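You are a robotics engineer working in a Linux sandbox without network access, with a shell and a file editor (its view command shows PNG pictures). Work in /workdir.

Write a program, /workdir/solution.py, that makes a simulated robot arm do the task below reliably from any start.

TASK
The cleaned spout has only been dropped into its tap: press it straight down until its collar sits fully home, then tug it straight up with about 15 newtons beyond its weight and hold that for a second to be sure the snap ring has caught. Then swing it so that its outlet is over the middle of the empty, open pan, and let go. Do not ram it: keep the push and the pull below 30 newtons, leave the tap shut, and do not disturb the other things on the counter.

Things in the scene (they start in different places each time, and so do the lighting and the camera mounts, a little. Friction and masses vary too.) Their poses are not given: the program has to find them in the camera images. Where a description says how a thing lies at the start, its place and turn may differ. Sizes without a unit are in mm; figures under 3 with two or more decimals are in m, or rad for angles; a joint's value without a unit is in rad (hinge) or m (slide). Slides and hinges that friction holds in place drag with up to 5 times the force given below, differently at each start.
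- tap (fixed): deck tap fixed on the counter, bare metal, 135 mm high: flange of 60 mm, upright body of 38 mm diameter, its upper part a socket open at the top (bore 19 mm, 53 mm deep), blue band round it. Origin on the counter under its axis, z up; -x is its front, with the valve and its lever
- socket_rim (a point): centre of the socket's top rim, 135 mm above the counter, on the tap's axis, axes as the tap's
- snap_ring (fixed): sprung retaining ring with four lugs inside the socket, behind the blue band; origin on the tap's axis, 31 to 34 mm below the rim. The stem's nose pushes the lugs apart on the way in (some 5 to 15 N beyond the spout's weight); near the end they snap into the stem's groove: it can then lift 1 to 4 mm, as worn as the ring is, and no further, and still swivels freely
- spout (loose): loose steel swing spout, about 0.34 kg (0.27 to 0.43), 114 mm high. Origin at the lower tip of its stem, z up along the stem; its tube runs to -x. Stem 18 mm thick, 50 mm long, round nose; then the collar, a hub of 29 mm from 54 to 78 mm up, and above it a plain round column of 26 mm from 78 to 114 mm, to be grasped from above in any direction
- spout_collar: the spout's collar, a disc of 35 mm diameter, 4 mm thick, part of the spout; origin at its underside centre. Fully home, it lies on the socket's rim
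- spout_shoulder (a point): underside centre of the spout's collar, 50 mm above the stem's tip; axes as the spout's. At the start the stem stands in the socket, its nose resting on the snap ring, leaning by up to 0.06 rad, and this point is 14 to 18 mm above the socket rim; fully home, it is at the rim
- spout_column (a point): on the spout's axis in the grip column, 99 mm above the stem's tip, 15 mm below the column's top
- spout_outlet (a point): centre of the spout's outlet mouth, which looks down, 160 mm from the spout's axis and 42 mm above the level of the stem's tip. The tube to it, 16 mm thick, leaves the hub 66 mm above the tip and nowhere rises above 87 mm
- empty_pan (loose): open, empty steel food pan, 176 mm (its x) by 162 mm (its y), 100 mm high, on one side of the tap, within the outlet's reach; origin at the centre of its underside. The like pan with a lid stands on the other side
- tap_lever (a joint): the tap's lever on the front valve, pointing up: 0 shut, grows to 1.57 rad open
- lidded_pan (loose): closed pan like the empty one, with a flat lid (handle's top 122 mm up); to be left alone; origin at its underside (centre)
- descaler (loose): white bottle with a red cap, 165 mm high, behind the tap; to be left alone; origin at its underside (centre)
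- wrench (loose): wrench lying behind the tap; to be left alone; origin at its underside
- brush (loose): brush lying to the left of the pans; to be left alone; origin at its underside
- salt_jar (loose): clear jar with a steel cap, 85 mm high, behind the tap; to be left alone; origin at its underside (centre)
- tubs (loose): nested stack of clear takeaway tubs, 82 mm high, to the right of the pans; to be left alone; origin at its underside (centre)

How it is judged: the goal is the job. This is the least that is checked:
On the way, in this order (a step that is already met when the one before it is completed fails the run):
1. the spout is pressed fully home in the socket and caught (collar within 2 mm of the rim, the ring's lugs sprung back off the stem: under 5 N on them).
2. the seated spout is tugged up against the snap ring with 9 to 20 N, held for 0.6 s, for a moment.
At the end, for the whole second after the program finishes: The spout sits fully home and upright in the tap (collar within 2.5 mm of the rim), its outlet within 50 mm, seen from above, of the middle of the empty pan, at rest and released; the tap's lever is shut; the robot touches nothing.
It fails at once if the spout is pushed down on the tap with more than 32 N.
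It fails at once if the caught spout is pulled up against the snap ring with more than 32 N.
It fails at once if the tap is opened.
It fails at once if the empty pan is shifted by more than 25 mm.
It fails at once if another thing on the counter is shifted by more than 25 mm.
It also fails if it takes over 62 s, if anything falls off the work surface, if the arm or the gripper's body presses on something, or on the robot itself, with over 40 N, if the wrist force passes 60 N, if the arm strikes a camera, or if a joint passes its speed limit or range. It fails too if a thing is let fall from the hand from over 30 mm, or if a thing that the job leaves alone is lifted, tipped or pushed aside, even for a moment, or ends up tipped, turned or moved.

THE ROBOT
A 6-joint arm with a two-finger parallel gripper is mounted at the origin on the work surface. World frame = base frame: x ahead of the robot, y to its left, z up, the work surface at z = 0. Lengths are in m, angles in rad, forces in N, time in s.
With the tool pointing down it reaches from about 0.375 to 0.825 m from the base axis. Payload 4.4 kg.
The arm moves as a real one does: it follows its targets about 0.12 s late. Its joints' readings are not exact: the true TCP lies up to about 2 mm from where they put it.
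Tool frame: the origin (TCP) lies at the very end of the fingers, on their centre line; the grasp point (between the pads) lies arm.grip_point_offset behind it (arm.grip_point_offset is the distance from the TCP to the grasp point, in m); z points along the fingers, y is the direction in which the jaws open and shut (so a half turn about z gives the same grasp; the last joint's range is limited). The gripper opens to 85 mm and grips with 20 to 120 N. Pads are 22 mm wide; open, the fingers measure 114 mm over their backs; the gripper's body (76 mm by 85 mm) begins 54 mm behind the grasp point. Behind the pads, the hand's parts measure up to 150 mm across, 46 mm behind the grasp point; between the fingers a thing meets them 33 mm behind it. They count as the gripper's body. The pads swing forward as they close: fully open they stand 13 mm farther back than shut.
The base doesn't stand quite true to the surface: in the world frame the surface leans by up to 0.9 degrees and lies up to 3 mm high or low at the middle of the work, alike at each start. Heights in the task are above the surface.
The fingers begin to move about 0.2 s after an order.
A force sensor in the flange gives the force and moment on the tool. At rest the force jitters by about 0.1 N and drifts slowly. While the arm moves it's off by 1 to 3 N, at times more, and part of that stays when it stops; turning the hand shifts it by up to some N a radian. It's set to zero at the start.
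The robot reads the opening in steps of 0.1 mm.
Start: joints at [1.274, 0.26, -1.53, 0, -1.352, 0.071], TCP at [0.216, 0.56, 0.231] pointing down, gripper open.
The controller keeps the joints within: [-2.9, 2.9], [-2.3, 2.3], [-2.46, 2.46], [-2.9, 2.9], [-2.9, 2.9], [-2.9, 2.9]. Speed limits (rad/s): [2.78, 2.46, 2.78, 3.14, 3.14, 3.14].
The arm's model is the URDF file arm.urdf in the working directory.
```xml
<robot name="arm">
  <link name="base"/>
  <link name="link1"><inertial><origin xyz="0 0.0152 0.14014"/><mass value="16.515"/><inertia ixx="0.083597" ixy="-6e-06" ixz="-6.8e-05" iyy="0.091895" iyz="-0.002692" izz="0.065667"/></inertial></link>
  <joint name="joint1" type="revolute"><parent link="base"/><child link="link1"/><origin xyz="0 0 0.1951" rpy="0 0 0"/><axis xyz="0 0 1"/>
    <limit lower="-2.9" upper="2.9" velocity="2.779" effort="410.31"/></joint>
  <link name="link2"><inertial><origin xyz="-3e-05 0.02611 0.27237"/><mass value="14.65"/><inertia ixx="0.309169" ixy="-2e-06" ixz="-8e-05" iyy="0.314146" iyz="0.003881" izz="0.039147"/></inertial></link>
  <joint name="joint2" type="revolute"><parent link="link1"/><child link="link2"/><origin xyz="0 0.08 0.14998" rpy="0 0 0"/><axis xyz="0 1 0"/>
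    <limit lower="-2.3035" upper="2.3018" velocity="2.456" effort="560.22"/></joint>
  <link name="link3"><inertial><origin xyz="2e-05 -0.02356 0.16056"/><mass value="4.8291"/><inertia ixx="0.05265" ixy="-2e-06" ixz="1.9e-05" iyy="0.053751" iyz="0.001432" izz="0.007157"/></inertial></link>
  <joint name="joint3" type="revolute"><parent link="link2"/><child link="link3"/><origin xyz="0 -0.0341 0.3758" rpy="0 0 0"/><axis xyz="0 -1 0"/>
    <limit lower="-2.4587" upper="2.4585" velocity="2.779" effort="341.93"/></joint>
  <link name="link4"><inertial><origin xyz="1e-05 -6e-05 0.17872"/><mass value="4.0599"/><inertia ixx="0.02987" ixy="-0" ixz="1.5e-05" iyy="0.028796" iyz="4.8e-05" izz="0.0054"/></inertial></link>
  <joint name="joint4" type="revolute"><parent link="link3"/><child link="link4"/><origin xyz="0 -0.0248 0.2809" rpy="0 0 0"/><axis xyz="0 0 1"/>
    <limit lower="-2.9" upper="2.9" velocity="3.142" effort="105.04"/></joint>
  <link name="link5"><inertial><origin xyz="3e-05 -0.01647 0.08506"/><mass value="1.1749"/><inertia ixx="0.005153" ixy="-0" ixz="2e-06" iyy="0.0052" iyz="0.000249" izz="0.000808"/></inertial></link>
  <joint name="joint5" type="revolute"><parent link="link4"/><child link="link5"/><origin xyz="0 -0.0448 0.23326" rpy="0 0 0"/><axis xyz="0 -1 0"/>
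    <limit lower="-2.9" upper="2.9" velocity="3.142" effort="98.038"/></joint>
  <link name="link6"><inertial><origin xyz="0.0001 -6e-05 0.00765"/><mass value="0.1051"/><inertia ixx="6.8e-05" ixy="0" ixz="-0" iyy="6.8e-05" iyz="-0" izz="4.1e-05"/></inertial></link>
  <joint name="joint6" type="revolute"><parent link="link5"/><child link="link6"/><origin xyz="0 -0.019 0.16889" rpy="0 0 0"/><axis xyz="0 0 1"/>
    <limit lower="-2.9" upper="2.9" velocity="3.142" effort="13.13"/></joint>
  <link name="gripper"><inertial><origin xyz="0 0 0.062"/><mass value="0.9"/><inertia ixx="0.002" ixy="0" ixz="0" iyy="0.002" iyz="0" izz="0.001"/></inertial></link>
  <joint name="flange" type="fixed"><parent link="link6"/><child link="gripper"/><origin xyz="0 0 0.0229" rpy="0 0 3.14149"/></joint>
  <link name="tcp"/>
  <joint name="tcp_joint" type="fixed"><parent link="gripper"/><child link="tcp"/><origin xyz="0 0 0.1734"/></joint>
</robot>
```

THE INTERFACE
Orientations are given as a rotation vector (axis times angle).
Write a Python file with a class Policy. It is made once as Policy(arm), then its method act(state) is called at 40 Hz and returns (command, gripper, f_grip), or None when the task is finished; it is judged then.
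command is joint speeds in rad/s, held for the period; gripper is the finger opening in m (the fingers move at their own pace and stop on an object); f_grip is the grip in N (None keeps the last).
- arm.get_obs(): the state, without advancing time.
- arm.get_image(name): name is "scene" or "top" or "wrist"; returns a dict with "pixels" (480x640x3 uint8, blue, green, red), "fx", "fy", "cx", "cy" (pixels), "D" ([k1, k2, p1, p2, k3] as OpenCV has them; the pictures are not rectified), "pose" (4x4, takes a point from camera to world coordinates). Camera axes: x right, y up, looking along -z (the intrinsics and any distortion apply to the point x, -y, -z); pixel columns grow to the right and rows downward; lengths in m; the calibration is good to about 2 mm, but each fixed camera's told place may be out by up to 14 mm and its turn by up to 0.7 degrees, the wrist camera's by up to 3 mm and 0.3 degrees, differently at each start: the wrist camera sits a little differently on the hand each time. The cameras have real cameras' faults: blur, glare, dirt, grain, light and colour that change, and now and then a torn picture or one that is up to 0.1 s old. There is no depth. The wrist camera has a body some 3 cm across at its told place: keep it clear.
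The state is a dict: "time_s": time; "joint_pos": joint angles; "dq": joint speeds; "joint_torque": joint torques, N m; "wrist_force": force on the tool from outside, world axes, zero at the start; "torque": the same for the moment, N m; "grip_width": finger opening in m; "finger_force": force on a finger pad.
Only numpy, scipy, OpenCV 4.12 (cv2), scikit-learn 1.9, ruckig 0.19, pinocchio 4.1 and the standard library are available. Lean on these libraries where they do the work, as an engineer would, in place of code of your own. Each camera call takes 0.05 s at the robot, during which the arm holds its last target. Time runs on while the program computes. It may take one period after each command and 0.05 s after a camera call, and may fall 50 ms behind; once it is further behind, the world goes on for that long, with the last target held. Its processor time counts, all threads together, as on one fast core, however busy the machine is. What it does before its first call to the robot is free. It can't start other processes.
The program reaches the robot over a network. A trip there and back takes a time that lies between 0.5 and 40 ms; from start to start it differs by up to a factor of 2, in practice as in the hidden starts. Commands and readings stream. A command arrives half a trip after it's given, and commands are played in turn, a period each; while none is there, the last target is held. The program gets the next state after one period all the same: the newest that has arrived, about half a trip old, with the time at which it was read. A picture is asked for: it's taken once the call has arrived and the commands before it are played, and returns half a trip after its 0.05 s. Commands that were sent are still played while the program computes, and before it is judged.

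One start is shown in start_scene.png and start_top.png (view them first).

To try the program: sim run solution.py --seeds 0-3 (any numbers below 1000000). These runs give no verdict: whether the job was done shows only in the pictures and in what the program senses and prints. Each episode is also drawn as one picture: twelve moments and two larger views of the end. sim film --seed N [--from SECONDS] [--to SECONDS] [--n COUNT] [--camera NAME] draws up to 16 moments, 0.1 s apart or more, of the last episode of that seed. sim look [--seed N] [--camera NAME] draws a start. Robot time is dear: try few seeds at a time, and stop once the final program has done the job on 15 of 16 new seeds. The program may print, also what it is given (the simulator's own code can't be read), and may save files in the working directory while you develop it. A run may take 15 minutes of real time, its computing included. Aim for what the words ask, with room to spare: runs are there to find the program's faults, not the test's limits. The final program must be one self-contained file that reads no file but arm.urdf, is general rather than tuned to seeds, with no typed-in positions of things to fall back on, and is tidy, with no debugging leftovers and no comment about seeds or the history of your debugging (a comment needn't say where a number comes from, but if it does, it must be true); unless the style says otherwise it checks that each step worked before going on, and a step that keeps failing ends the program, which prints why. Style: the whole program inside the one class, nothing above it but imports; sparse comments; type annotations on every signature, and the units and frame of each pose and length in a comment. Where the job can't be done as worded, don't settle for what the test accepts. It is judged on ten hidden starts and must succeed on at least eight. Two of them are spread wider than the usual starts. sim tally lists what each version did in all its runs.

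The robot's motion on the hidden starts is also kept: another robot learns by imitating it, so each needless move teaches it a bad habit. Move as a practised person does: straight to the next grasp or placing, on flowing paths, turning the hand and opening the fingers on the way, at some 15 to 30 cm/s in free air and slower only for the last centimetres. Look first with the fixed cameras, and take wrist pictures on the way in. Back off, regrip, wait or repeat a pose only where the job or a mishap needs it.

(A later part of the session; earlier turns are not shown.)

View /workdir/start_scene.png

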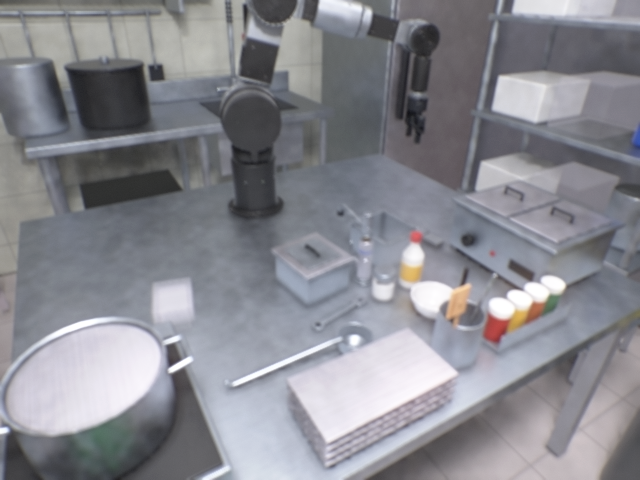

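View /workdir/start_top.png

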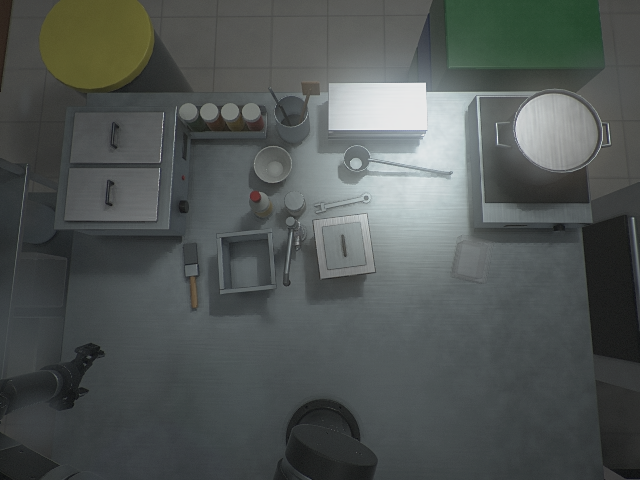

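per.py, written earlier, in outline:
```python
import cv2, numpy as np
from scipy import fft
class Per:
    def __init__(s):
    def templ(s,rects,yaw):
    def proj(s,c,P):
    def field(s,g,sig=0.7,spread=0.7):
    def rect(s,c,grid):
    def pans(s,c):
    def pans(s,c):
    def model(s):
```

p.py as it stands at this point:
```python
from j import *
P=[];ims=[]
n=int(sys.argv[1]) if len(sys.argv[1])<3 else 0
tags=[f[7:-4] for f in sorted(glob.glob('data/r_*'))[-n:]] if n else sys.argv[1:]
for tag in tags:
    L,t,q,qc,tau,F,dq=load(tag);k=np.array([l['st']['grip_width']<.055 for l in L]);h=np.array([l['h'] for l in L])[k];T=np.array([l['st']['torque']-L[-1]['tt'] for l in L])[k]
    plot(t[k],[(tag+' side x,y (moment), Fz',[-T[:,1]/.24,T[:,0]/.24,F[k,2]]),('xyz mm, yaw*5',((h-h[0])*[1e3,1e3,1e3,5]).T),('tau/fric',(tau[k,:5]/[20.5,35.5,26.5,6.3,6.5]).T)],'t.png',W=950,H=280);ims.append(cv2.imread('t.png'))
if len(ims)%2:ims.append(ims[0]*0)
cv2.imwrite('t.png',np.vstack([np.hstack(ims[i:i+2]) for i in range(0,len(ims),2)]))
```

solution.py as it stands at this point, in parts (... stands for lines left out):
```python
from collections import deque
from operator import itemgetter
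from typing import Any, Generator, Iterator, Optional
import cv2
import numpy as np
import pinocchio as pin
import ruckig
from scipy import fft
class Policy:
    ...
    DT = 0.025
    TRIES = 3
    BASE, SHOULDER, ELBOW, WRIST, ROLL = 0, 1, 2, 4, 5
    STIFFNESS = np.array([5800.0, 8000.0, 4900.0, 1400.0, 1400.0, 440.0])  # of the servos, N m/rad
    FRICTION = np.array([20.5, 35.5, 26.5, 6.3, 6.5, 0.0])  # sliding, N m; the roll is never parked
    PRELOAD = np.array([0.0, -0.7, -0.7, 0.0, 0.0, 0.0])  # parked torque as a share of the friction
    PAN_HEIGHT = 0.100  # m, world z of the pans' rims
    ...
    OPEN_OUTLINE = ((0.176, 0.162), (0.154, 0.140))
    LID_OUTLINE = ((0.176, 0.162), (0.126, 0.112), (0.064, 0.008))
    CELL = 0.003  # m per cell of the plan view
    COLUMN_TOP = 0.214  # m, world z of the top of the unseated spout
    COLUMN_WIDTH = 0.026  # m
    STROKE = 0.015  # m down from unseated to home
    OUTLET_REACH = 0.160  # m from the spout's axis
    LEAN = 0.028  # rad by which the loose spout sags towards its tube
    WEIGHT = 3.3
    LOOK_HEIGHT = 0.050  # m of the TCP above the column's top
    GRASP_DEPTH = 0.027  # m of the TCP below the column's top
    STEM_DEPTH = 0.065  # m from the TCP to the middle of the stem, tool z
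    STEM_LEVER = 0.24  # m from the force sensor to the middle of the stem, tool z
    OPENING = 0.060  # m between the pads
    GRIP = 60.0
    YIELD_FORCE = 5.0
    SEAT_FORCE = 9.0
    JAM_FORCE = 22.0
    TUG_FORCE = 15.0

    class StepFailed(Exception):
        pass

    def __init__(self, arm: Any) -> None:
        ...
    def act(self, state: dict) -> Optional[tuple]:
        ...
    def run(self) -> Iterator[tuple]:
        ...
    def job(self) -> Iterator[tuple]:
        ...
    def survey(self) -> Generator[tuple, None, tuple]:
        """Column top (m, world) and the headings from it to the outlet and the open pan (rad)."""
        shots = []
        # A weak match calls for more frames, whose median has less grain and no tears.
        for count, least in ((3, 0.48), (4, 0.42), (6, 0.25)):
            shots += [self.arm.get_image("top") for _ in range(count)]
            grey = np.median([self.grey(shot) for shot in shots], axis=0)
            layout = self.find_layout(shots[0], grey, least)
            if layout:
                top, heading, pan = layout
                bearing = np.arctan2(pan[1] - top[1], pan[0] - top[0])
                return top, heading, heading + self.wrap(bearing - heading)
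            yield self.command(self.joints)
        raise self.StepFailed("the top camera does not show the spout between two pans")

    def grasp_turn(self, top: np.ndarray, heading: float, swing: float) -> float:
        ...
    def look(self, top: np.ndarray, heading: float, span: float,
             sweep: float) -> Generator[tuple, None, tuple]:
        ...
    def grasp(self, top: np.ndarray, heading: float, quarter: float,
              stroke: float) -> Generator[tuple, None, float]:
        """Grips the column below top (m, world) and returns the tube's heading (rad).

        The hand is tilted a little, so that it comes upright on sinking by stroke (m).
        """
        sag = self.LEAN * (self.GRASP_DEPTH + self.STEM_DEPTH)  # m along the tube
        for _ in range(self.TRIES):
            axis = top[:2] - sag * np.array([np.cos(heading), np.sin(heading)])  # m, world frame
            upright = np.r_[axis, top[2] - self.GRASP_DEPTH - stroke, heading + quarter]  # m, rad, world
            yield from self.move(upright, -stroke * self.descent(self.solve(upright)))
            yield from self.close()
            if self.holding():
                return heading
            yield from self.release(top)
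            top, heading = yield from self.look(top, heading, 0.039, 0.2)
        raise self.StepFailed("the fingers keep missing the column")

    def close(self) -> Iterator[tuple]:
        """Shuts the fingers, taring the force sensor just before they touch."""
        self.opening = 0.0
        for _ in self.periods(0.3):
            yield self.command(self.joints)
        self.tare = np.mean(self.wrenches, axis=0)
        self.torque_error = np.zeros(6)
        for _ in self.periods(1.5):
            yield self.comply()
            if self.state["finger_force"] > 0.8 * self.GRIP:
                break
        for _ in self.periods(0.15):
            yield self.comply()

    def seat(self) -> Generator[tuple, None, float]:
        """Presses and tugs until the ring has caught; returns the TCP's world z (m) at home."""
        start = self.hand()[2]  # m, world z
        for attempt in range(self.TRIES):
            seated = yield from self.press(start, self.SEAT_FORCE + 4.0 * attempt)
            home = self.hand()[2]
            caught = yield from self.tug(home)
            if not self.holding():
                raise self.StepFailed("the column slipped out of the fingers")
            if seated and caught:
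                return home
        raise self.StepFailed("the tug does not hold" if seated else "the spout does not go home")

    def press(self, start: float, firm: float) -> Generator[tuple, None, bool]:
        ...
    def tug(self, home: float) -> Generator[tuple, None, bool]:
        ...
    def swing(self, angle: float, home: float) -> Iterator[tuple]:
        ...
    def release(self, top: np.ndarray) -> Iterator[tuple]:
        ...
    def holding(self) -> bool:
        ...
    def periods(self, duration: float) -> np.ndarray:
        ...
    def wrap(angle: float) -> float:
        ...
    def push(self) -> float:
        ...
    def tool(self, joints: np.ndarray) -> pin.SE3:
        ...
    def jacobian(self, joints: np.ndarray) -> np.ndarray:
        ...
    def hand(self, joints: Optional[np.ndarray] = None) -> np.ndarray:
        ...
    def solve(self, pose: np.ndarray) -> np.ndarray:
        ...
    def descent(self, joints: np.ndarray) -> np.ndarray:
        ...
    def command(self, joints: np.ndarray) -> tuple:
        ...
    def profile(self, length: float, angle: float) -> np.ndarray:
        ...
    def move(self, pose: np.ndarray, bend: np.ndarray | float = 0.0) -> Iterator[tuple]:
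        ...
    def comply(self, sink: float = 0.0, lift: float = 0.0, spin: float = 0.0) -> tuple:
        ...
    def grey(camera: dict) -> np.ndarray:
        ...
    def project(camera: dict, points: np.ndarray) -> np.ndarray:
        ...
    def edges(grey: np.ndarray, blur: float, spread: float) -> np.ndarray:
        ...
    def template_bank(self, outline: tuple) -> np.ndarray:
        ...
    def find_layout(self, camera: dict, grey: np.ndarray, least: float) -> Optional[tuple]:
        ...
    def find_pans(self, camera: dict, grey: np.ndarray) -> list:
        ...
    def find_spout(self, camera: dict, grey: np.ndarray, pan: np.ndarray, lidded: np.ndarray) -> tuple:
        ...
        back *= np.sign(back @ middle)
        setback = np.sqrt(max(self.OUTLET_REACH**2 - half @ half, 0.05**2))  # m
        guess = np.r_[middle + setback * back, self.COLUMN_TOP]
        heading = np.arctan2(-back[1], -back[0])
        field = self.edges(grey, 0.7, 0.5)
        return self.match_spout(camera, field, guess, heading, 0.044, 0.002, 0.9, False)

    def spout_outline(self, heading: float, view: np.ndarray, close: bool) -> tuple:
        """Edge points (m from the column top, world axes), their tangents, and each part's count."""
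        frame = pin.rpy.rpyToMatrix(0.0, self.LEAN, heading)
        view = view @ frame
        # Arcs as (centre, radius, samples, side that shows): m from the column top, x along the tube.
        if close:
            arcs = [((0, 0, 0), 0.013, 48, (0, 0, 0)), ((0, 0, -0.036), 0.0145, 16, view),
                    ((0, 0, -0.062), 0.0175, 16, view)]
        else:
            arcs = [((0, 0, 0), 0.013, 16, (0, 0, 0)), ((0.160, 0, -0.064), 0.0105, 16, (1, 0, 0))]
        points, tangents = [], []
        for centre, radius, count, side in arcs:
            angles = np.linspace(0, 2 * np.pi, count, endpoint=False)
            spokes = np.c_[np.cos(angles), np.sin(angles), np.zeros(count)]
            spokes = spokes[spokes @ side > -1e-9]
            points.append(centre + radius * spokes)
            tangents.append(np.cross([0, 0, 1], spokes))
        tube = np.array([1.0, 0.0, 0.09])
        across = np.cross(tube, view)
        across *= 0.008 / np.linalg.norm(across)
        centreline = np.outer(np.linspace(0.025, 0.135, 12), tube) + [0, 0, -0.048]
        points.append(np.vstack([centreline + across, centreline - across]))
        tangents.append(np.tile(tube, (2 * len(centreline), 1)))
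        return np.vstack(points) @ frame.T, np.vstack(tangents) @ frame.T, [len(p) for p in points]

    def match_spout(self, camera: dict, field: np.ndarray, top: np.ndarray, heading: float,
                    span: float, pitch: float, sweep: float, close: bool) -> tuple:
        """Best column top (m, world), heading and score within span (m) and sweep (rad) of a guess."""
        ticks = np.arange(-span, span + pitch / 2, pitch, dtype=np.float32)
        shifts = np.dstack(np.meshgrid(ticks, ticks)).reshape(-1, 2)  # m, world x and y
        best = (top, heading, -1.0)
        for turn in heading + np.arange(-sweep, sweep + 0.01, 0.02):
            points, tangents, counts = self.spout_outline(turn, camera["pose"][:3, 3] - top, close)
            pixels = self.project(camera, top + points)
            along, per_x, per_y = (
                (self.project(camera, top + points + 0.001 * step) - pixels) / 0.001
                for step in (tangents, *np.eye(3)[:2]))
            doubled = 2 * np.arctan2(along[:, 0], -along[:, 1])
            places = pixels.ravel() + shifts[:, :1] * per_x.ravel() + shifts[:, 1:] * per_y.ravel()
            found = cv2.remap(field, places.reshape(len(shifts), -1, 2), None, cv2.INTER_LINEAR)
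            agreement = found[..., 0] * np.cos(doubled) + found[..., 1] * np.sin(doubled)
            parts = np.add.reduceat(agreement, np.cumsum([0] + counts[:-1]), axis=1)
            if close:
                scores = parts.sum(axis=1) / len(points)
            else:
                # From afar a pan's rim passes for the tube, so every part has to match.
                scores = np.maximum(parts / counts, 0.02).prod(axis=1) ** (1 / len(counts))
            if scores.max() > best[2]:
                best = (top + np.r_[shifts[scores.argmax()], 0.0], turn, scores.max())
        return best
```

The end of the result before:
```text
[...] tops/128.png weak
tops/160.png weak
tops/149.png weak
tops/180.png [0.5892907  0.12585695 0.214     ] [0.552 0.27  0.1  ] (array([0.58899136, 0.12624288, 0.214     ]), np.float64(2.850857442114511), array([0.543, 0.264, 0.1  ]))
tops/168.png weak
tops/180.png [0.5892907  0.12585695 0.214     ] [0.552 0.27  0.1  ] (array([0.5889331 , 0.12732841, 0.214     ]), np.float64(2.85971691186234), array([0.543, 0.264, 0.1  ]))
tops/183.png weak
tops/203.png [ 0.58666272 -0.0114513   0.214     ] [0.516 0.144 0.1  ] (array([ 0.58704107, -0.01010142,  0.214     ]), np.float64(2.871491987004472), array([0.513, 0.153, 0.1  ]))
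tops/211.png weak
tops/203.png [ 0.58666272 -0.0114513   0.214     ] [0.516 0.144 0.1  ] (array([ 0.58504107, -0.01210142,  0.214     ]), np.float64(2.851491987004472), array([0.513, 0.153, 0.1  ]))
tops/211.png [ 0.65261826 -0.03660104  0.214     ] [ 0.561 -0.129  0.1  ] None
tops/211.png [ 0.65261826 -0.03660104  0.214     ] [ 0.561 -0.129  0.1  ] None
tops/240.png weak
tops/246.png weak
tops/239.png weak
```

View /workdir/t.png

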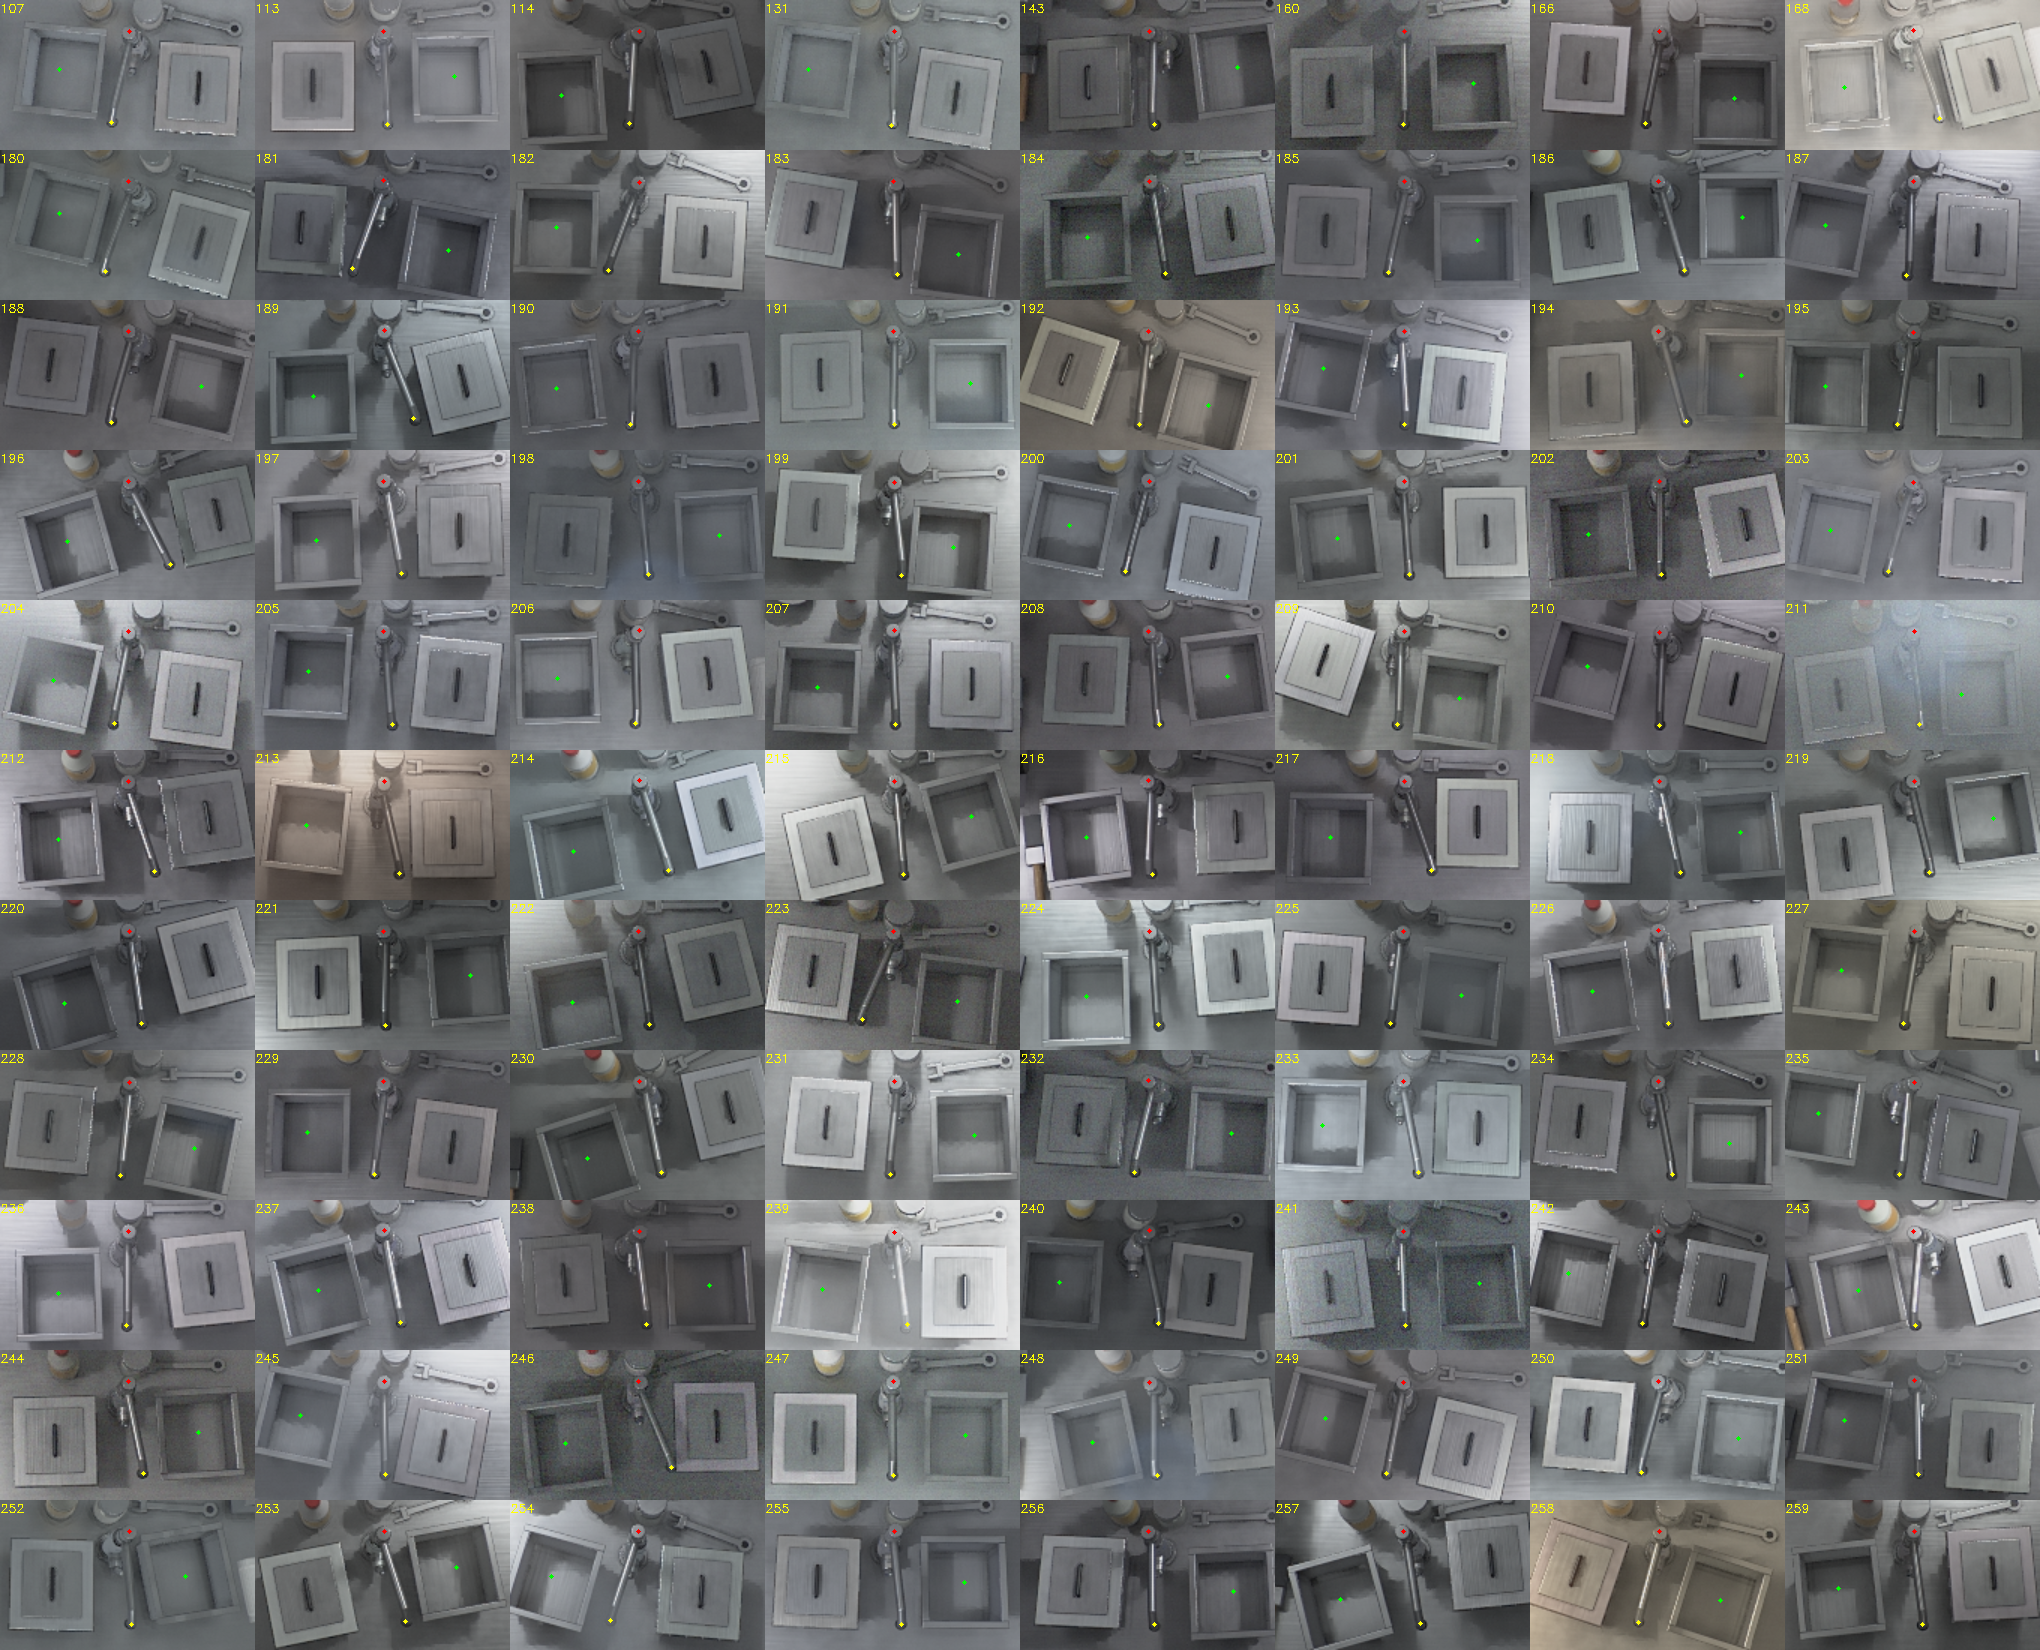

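```bash
cd /workdir; sed -i 's/((3, 0.48), (4, 0.42), (6, 0.25))/((3, 0.43), (4, 0.38), (6, 0.25))/' solution.py
cat > summ.py <<'E'
import pickle,glob,sys,cv2,numpy as np
from solution import Policy
s=Policy(None);ims=[]
for f in sorted(glob.glob('data/r_*'))[-int(sys.argv[1]):]:
    d=pickle.load(open(f,'rb'));L=d['log'];ph=np.array([(l['names'] or [''])[-1] for l in L])
    F=np.array([l['st']['wrist_force'][2]-l['tare'][2] for l in L]);z=np.array([l['h'][2] for l in L])*1e3
    side=np.array([np.linalg.norm((l['st']['torque']-l['tt'])[:2])/.24 for l in L])
    P,T,S=[np.where(ph==k)[0] for k in('press','tug','swing')];hold=-F[T[-40:]]-3.3
    # independent check: fit the pan's rim in the final wrist picture
    c=d['end']['wrist'];top,h,_=d['fits'][-1];out=top[:2]+.158*np.array([np.cos(h),np.sin(h)]);E=s.edges(s.grey(c),1,1.2);best=(-1,)
    tk=np.arange(-.06,.06,.001);sh=np.dstack(np.meshgrid(tk,tk)).reshape(-1,2)
    from per import Per
    for a in np.arange(-.5,.5,.02):
        W=[];D=[]
        for sz in s.OPEN_OUTLINE:
            for k in range(4):
                dp,ln=np.roll(sz,k);n=np.exp(1j*(a+k*np.pi/2));p=n*(dp/2+1j*np.linspace(-.45,.45,8)*ln);W+=list(p);D+=[1j*n]*8
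        W=np.array(W);D=np.array(D);W=np.c_[W.real+out[0],W.imag+out[1],0*W.real+.1];D=np.c_[D.real,D.imag,0*D.real]
        t=s.project(c,W+.001*D)-s.project(c,W);th=2*np.arctan2(t[:,0],-t[:,1])
        uv=Per.proj(None,c,W+np.c_[sh,0*sh[:,0]][:,None]);e=cv2.remap(E,uv,None,cv2.INTER_LINEAR);sc=(e[...,0]*np.cos(th)+e[...,1]*np.sin(th)).mean(1)
        if sc.max()>best[0]:best=(sc.max(),sh[sc.argmax()],uv[sc.argmax()])
    im=c['pixels'].copy()
    for p in best[2]:cv2.circle(im,tuple(p.astype(int).tolist()),2,(0,255,0),-1)
    cv2.circle(im,tuple(s.project(c,np.r_[out,.1][None])[0].astype(int).tolist()),4,(0,0,255),-1);cv2.putText(im,f[-10:-4],(5,470),0,.8,(0,255,255));ims.append(cv2.resize(im,(480,360),interpolation=cv2.INTER_AREA))
    print(f[-10:-4],'T %.1f presses %d stroke %.1f push %.1f snap %.1f play %.1f hold %.1f..%.1f endz %.1f side %.0f outlet-pan %.0f mm pics top %d wrist %d'%(L[-1]['st']['time_s'],1+(np.diff(P)>1).sum(),z[P[0]]-z[T[0]:T[-1]].min(),F[P[0]:].max(),F[P].min(),z[T[-1]]-z[T].min(),hold.min(),hold.max(),z[S[-1]]-z[T].min(),side[P[0]-20:S[-1]].max(),1e3*np.linalg.norm(best[1]),sum(n=='top' for n,_ in d['ims']),sum(n=='wrist' for n,_ in d['ims'])))
while len(ims)%4:ims.append(ims[0]*0)
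cv2.imwrite('s.png',np.vstack([np.hstack(ims[i:i+4]) for i in range(0,len(ims),4)]))
E
cat solution.py dbg_tail.py > dbg.py; (cat dbg.py; cat <<'E'
Dbg=Policy
class Policy(Dbg):
    n=[0,0,0]
    def holding(s):
        s.n[0]+=1; return s.n[0]>1 and super().holding()
    def press(s,start,firm):
        s.n[1]+=1
        if s.n[1]==1:
            while start-s.hand()[2]<.007: yield s.comply(sink=.006)
            return True
        return (yield from super().press(start,firm))
    def swing(s,a,h):
        s.n[2]+=1
        yield from super().swing(a*(.75 if s.n[2]==1 else 1),h)
E
) > fault.py; for k in 211 143 252; do sim run dbg.py --seeds $k; done; sim run fault.py --seeds 6; python3 summ.py 4; python3 p.py 4
```

View /workdir/t.png

View /workdir/s.png

```text
seed 211: ran (16.46 s, 0.9 s of it while the program computed)
  peaks (forces smoothed over 0.04 s; joint_speed as a share of its limit): {'wrist_N': 19.59, 'joint_speed': 0.37}
  printed:
    tag 1799218239338 fits [0.4, 0.4, 0.17, 0.45, 0.44, 0.18, 0.45, 0.52, 0.53, 0.58]
seed 211 drawn, picture: /workdir/pics/film_16_211.png
1 run
seed 143: ran (14.29 s, 0.21 s of it while the program computed)
  peaks (forces smoothed over 0.04 s; joint_speed as a share of its limit): {'wrist_N': 19.17, 'joint_speed': 0.38}
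  printed:
    tag 1799218257077 fits [0.67, 0.42, 0.49, 0.4, 0.43, 0.4, 0.46]
seed 143 drawn, picture: /workdir/pics/film_17_143.png
1 run
seed 252: ran (14.65 s, 0.47 s of it while the program computed)
  peaks (forces smoothed over 0.04 s; joint_speed as a share of its limit): {'wrist_N': 20.88, 'joint_speed': 0.38}
  printed:
    tag 1799218274740 fits [0.6, 0.59, 0.53, 0.52, 0.59, 0.49, 0.53]
seed 252 drawn, picture: /workdir/pics/film_18_252.png
1 run
seed 6: ran (25.97 s, 0.26 s of it while the program computed)
  peaks (forces smoothed over 0.04 s; joint_speed as a share of its limit): {'wrist_N': 41.13, 'joint_speed': 0.37}
  printed:
    tag 1799218302302 fits [0.52, 0.52, 0.57, 0.51, 0.57, 0.43, 0.51, 0.47, 0.54]
seed 6 drawn, picture: /workdir/pics/film_19_6.png
1 run
239338 T 15.0 presses 1 stroke 16.2 push 11.9 snap -17.4 play 4.1 hold 15.5..16.3 endz 0.1 side 7 outlet-pan 37 mm pics top 7 wrist 2
257077 T 12.8 presses 1 stroke 14.6 push 14.5 snap -19.3 play 2.6 hold 15.0..15.6 endz -0.0 side 7 outlet-pan 27 mm pics top 3 wrist 3
274740 T 13.2 presses 1 stroke 13.5 push 22.5 snap -19.5 play 1.5 hold 12.8..13.7 endz 0.1 side 8 outlet-pan 9 mm pics top 3 wrist 2
302302 T 24.5 presses 2 stroke 15.6 push 45.5 snap -19.2 play 3.5 hold 14.6..15.3 endz 0.9 side 37 outlet-pan 33 mm pics top 3 wrist 4
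```

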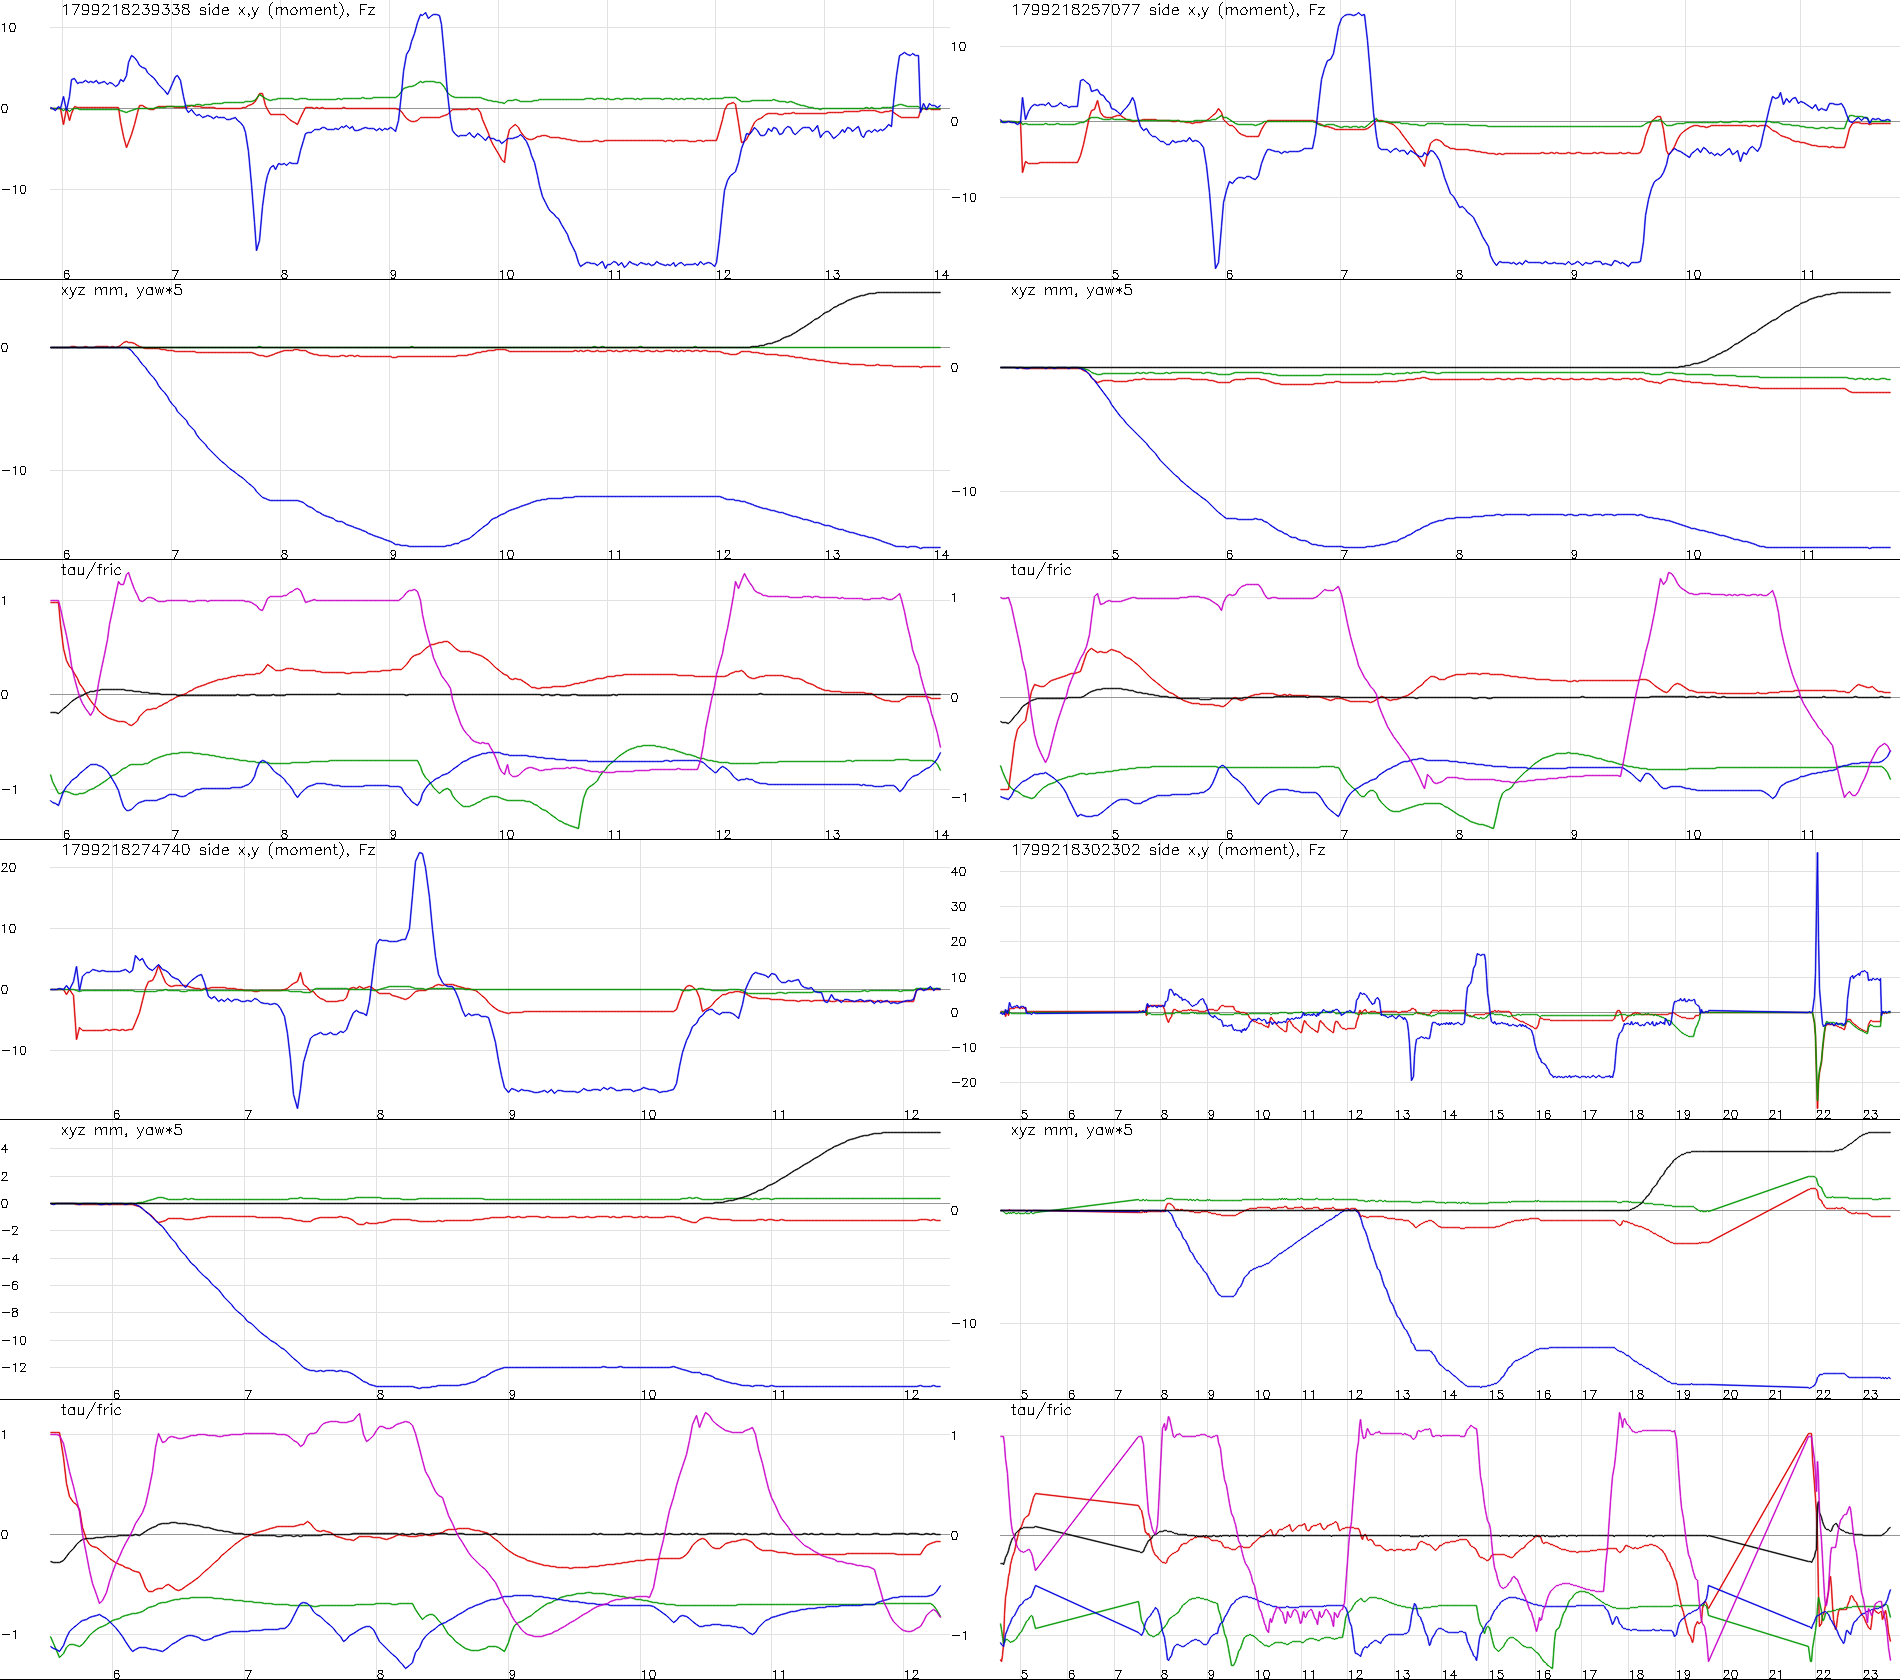

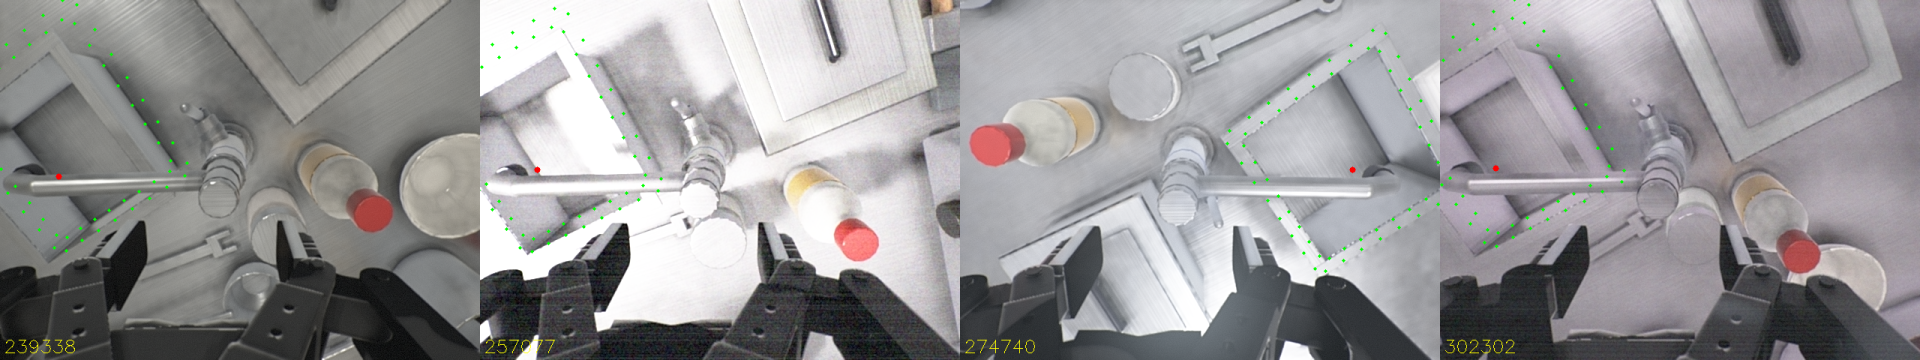

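```bash
cd /workdir; cat > edit5.py <<'E'
s=open('solution.py').read()
def R(a,b):
    global s
    assert s.count(a)==1,a
    s=s.replace(a,b)
def B(a,b,n):
    global s
    s=s[:s.index(a)]+n+s[s.index(b,s.index(a)):]
R("SEAT_FORCE = 9.0","SEAT_FORCE = 5.0");R("4.0 * attempt","2.0 * attempt");R("JAM_FORCE = 22.0","JAM_FORCE = 20.0")
R("""        sag = self.LEAN * (self.GRASP_DEPTH + self.STEM_DEPTH)  # m along the tube
""","""        # Sag (m along the tube) and closing pace (m/s): a seated spout cannot give way to the pads.
        sag, pace = (0.0022, 0.15) if stroke else (0.001, 0.008)
""")
R("self.close()","self.close(pace)")
B("    def close(","        for _ in self.periods(0.15)",'''    def close(self, pace: float) -> Iterator[tuple]:
        """Shuts the fingers, at pace (m/s) near the column, taring the sensor before they touch."""
        self.torque_error = np.zeros(6)
        for time in self.periods(5.0):
            self.opening = max(self.COLUMN_WIDTH + 0.012 - pace * time, 0.0)
            if time < 0.31:
                self.tare = np.mean(self.wrenches, axis=0)
                yield self.command(self.joints)
            elif self.state["finger_force"] > 0.8 * self.GRIP:
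                break
            else:
                yield self.comply()
        self.opening = 0.0
''')
R("view: np.ndarray, close: bool","view: np.ndarray, near: bool");R("sweep: float, close: bool","sweep: float, near: bool");R("- top, close)","- top, near)");s=s.replace("if close:","if near:")
open('solution.py','w').write(s)
E
python3 edit5.py; sed -i 's/E=s.edges(s.grey(c),1,1.2);/E=s.edges(s.grey(c),1.8,.8);E=E-cv2.GaussianBlur(E,(0,0),8);/' summ.py
tail -n 16 fault.py | sed -n '/^Dbg=/,$p' > fault_tail.py; cat solution.py dbg_tail.py > dbg.py; cat dbg.py fault_tail.py > fault.py; sim run dbg.py --seeds 252; sim run fault.py --seeds 6; python3 summ.py 8; python3 p.py 2
```

View /workdir/t.png

View /workdir/s.png

```text
seed 252: ran (14.5 s, 0.47 s of it while the program computed)
  peaks (forces smoothed over 0.04 s; joint_speed as a share of its limit): {'wrist_N': 18.05, 'joint_speed': 0.38}
  printed:
    tag 1799218414384 fits [0.6, 0.59, 0.53, 0.52, 0.59, 0.48, 0.53]
seed 252 drawn, picture: /workdir/pics/film_20_252.png
1 run
seed 6: ran (27.34 s, 0.26 s of it while the program computed)
  peaks (forces smoothed over 0.04 s; joint_speed as a share of its limit): {'wrist_N': 21.97, 'joint_speed': 0.37}
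  printed:
    tag 1799218443619 fits [0.52, 0.52, 0.57, 0.52, 0.57, 0.48, 0.54, 0.47, 0.53]
seed 6 drawn, picture: /workdir/pics/film_21_6.png
1 run
999599 T 12.8 presses 1 stroke 13.9 push 11.5 snap -16.4 play 2.2 hold 12.0..12.7 endz 0.2 side 13 outlet-pan 2 mm pics top 3 wrist 2
999768 T 14.2 presses 1 stroke 16.0 push 12.6 snap -19.0 play 3.7 hold 14.2..14.7 endz 0.0 side 5 outlet-pan 64 mm pics top 3 wrist 2
239338 T 15.0 presses 1 stroke 16.2 push 11.9 snap -17.4 play 4.1 hold 15.5..16.3 endz 0.1 side 7 outlet-pan 33 mm pics top 7 wrist 2
257077 T 12.8 presses 1 stroke 14.6 push 14.5 snap -19.3 play 2.6 hold 15.0..15.6 endz -0.0 side 7 outlet-pan 27 mm pics top 3 wrist 3
274740 T 13.2 presses 1 stroke 13.5 push 22.5 snap -19.5 play 1.5 hold 12.8..13.7 endz 0.1 side 8 outlet-pan 9 mm pics top 3 wrist 2
302302 T 24.5 presses 2 stroke 15.6 push 45.5 snap -19.2 play 3.5 hold 14.6..15.3 endz 0.9 side 37 outlet-pan 11 mm pics top 3 wrist 4
414384 T 13.0 presses 1 stroke 13.7 push 7.3 snap -20.2 play 1.5 hold 14.3..15.2 endz -0.0 side 6 outlet-pan 8 mm pics top 3 wrist 2
443619 T 25.8 presses 2 stroke 15.5 push 21.0 snap -18.9 play 3.4 hold 14.9..15.6 endz 0.8 side 9 outlet-pan 32 mm pics top 3 wrist 4
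```

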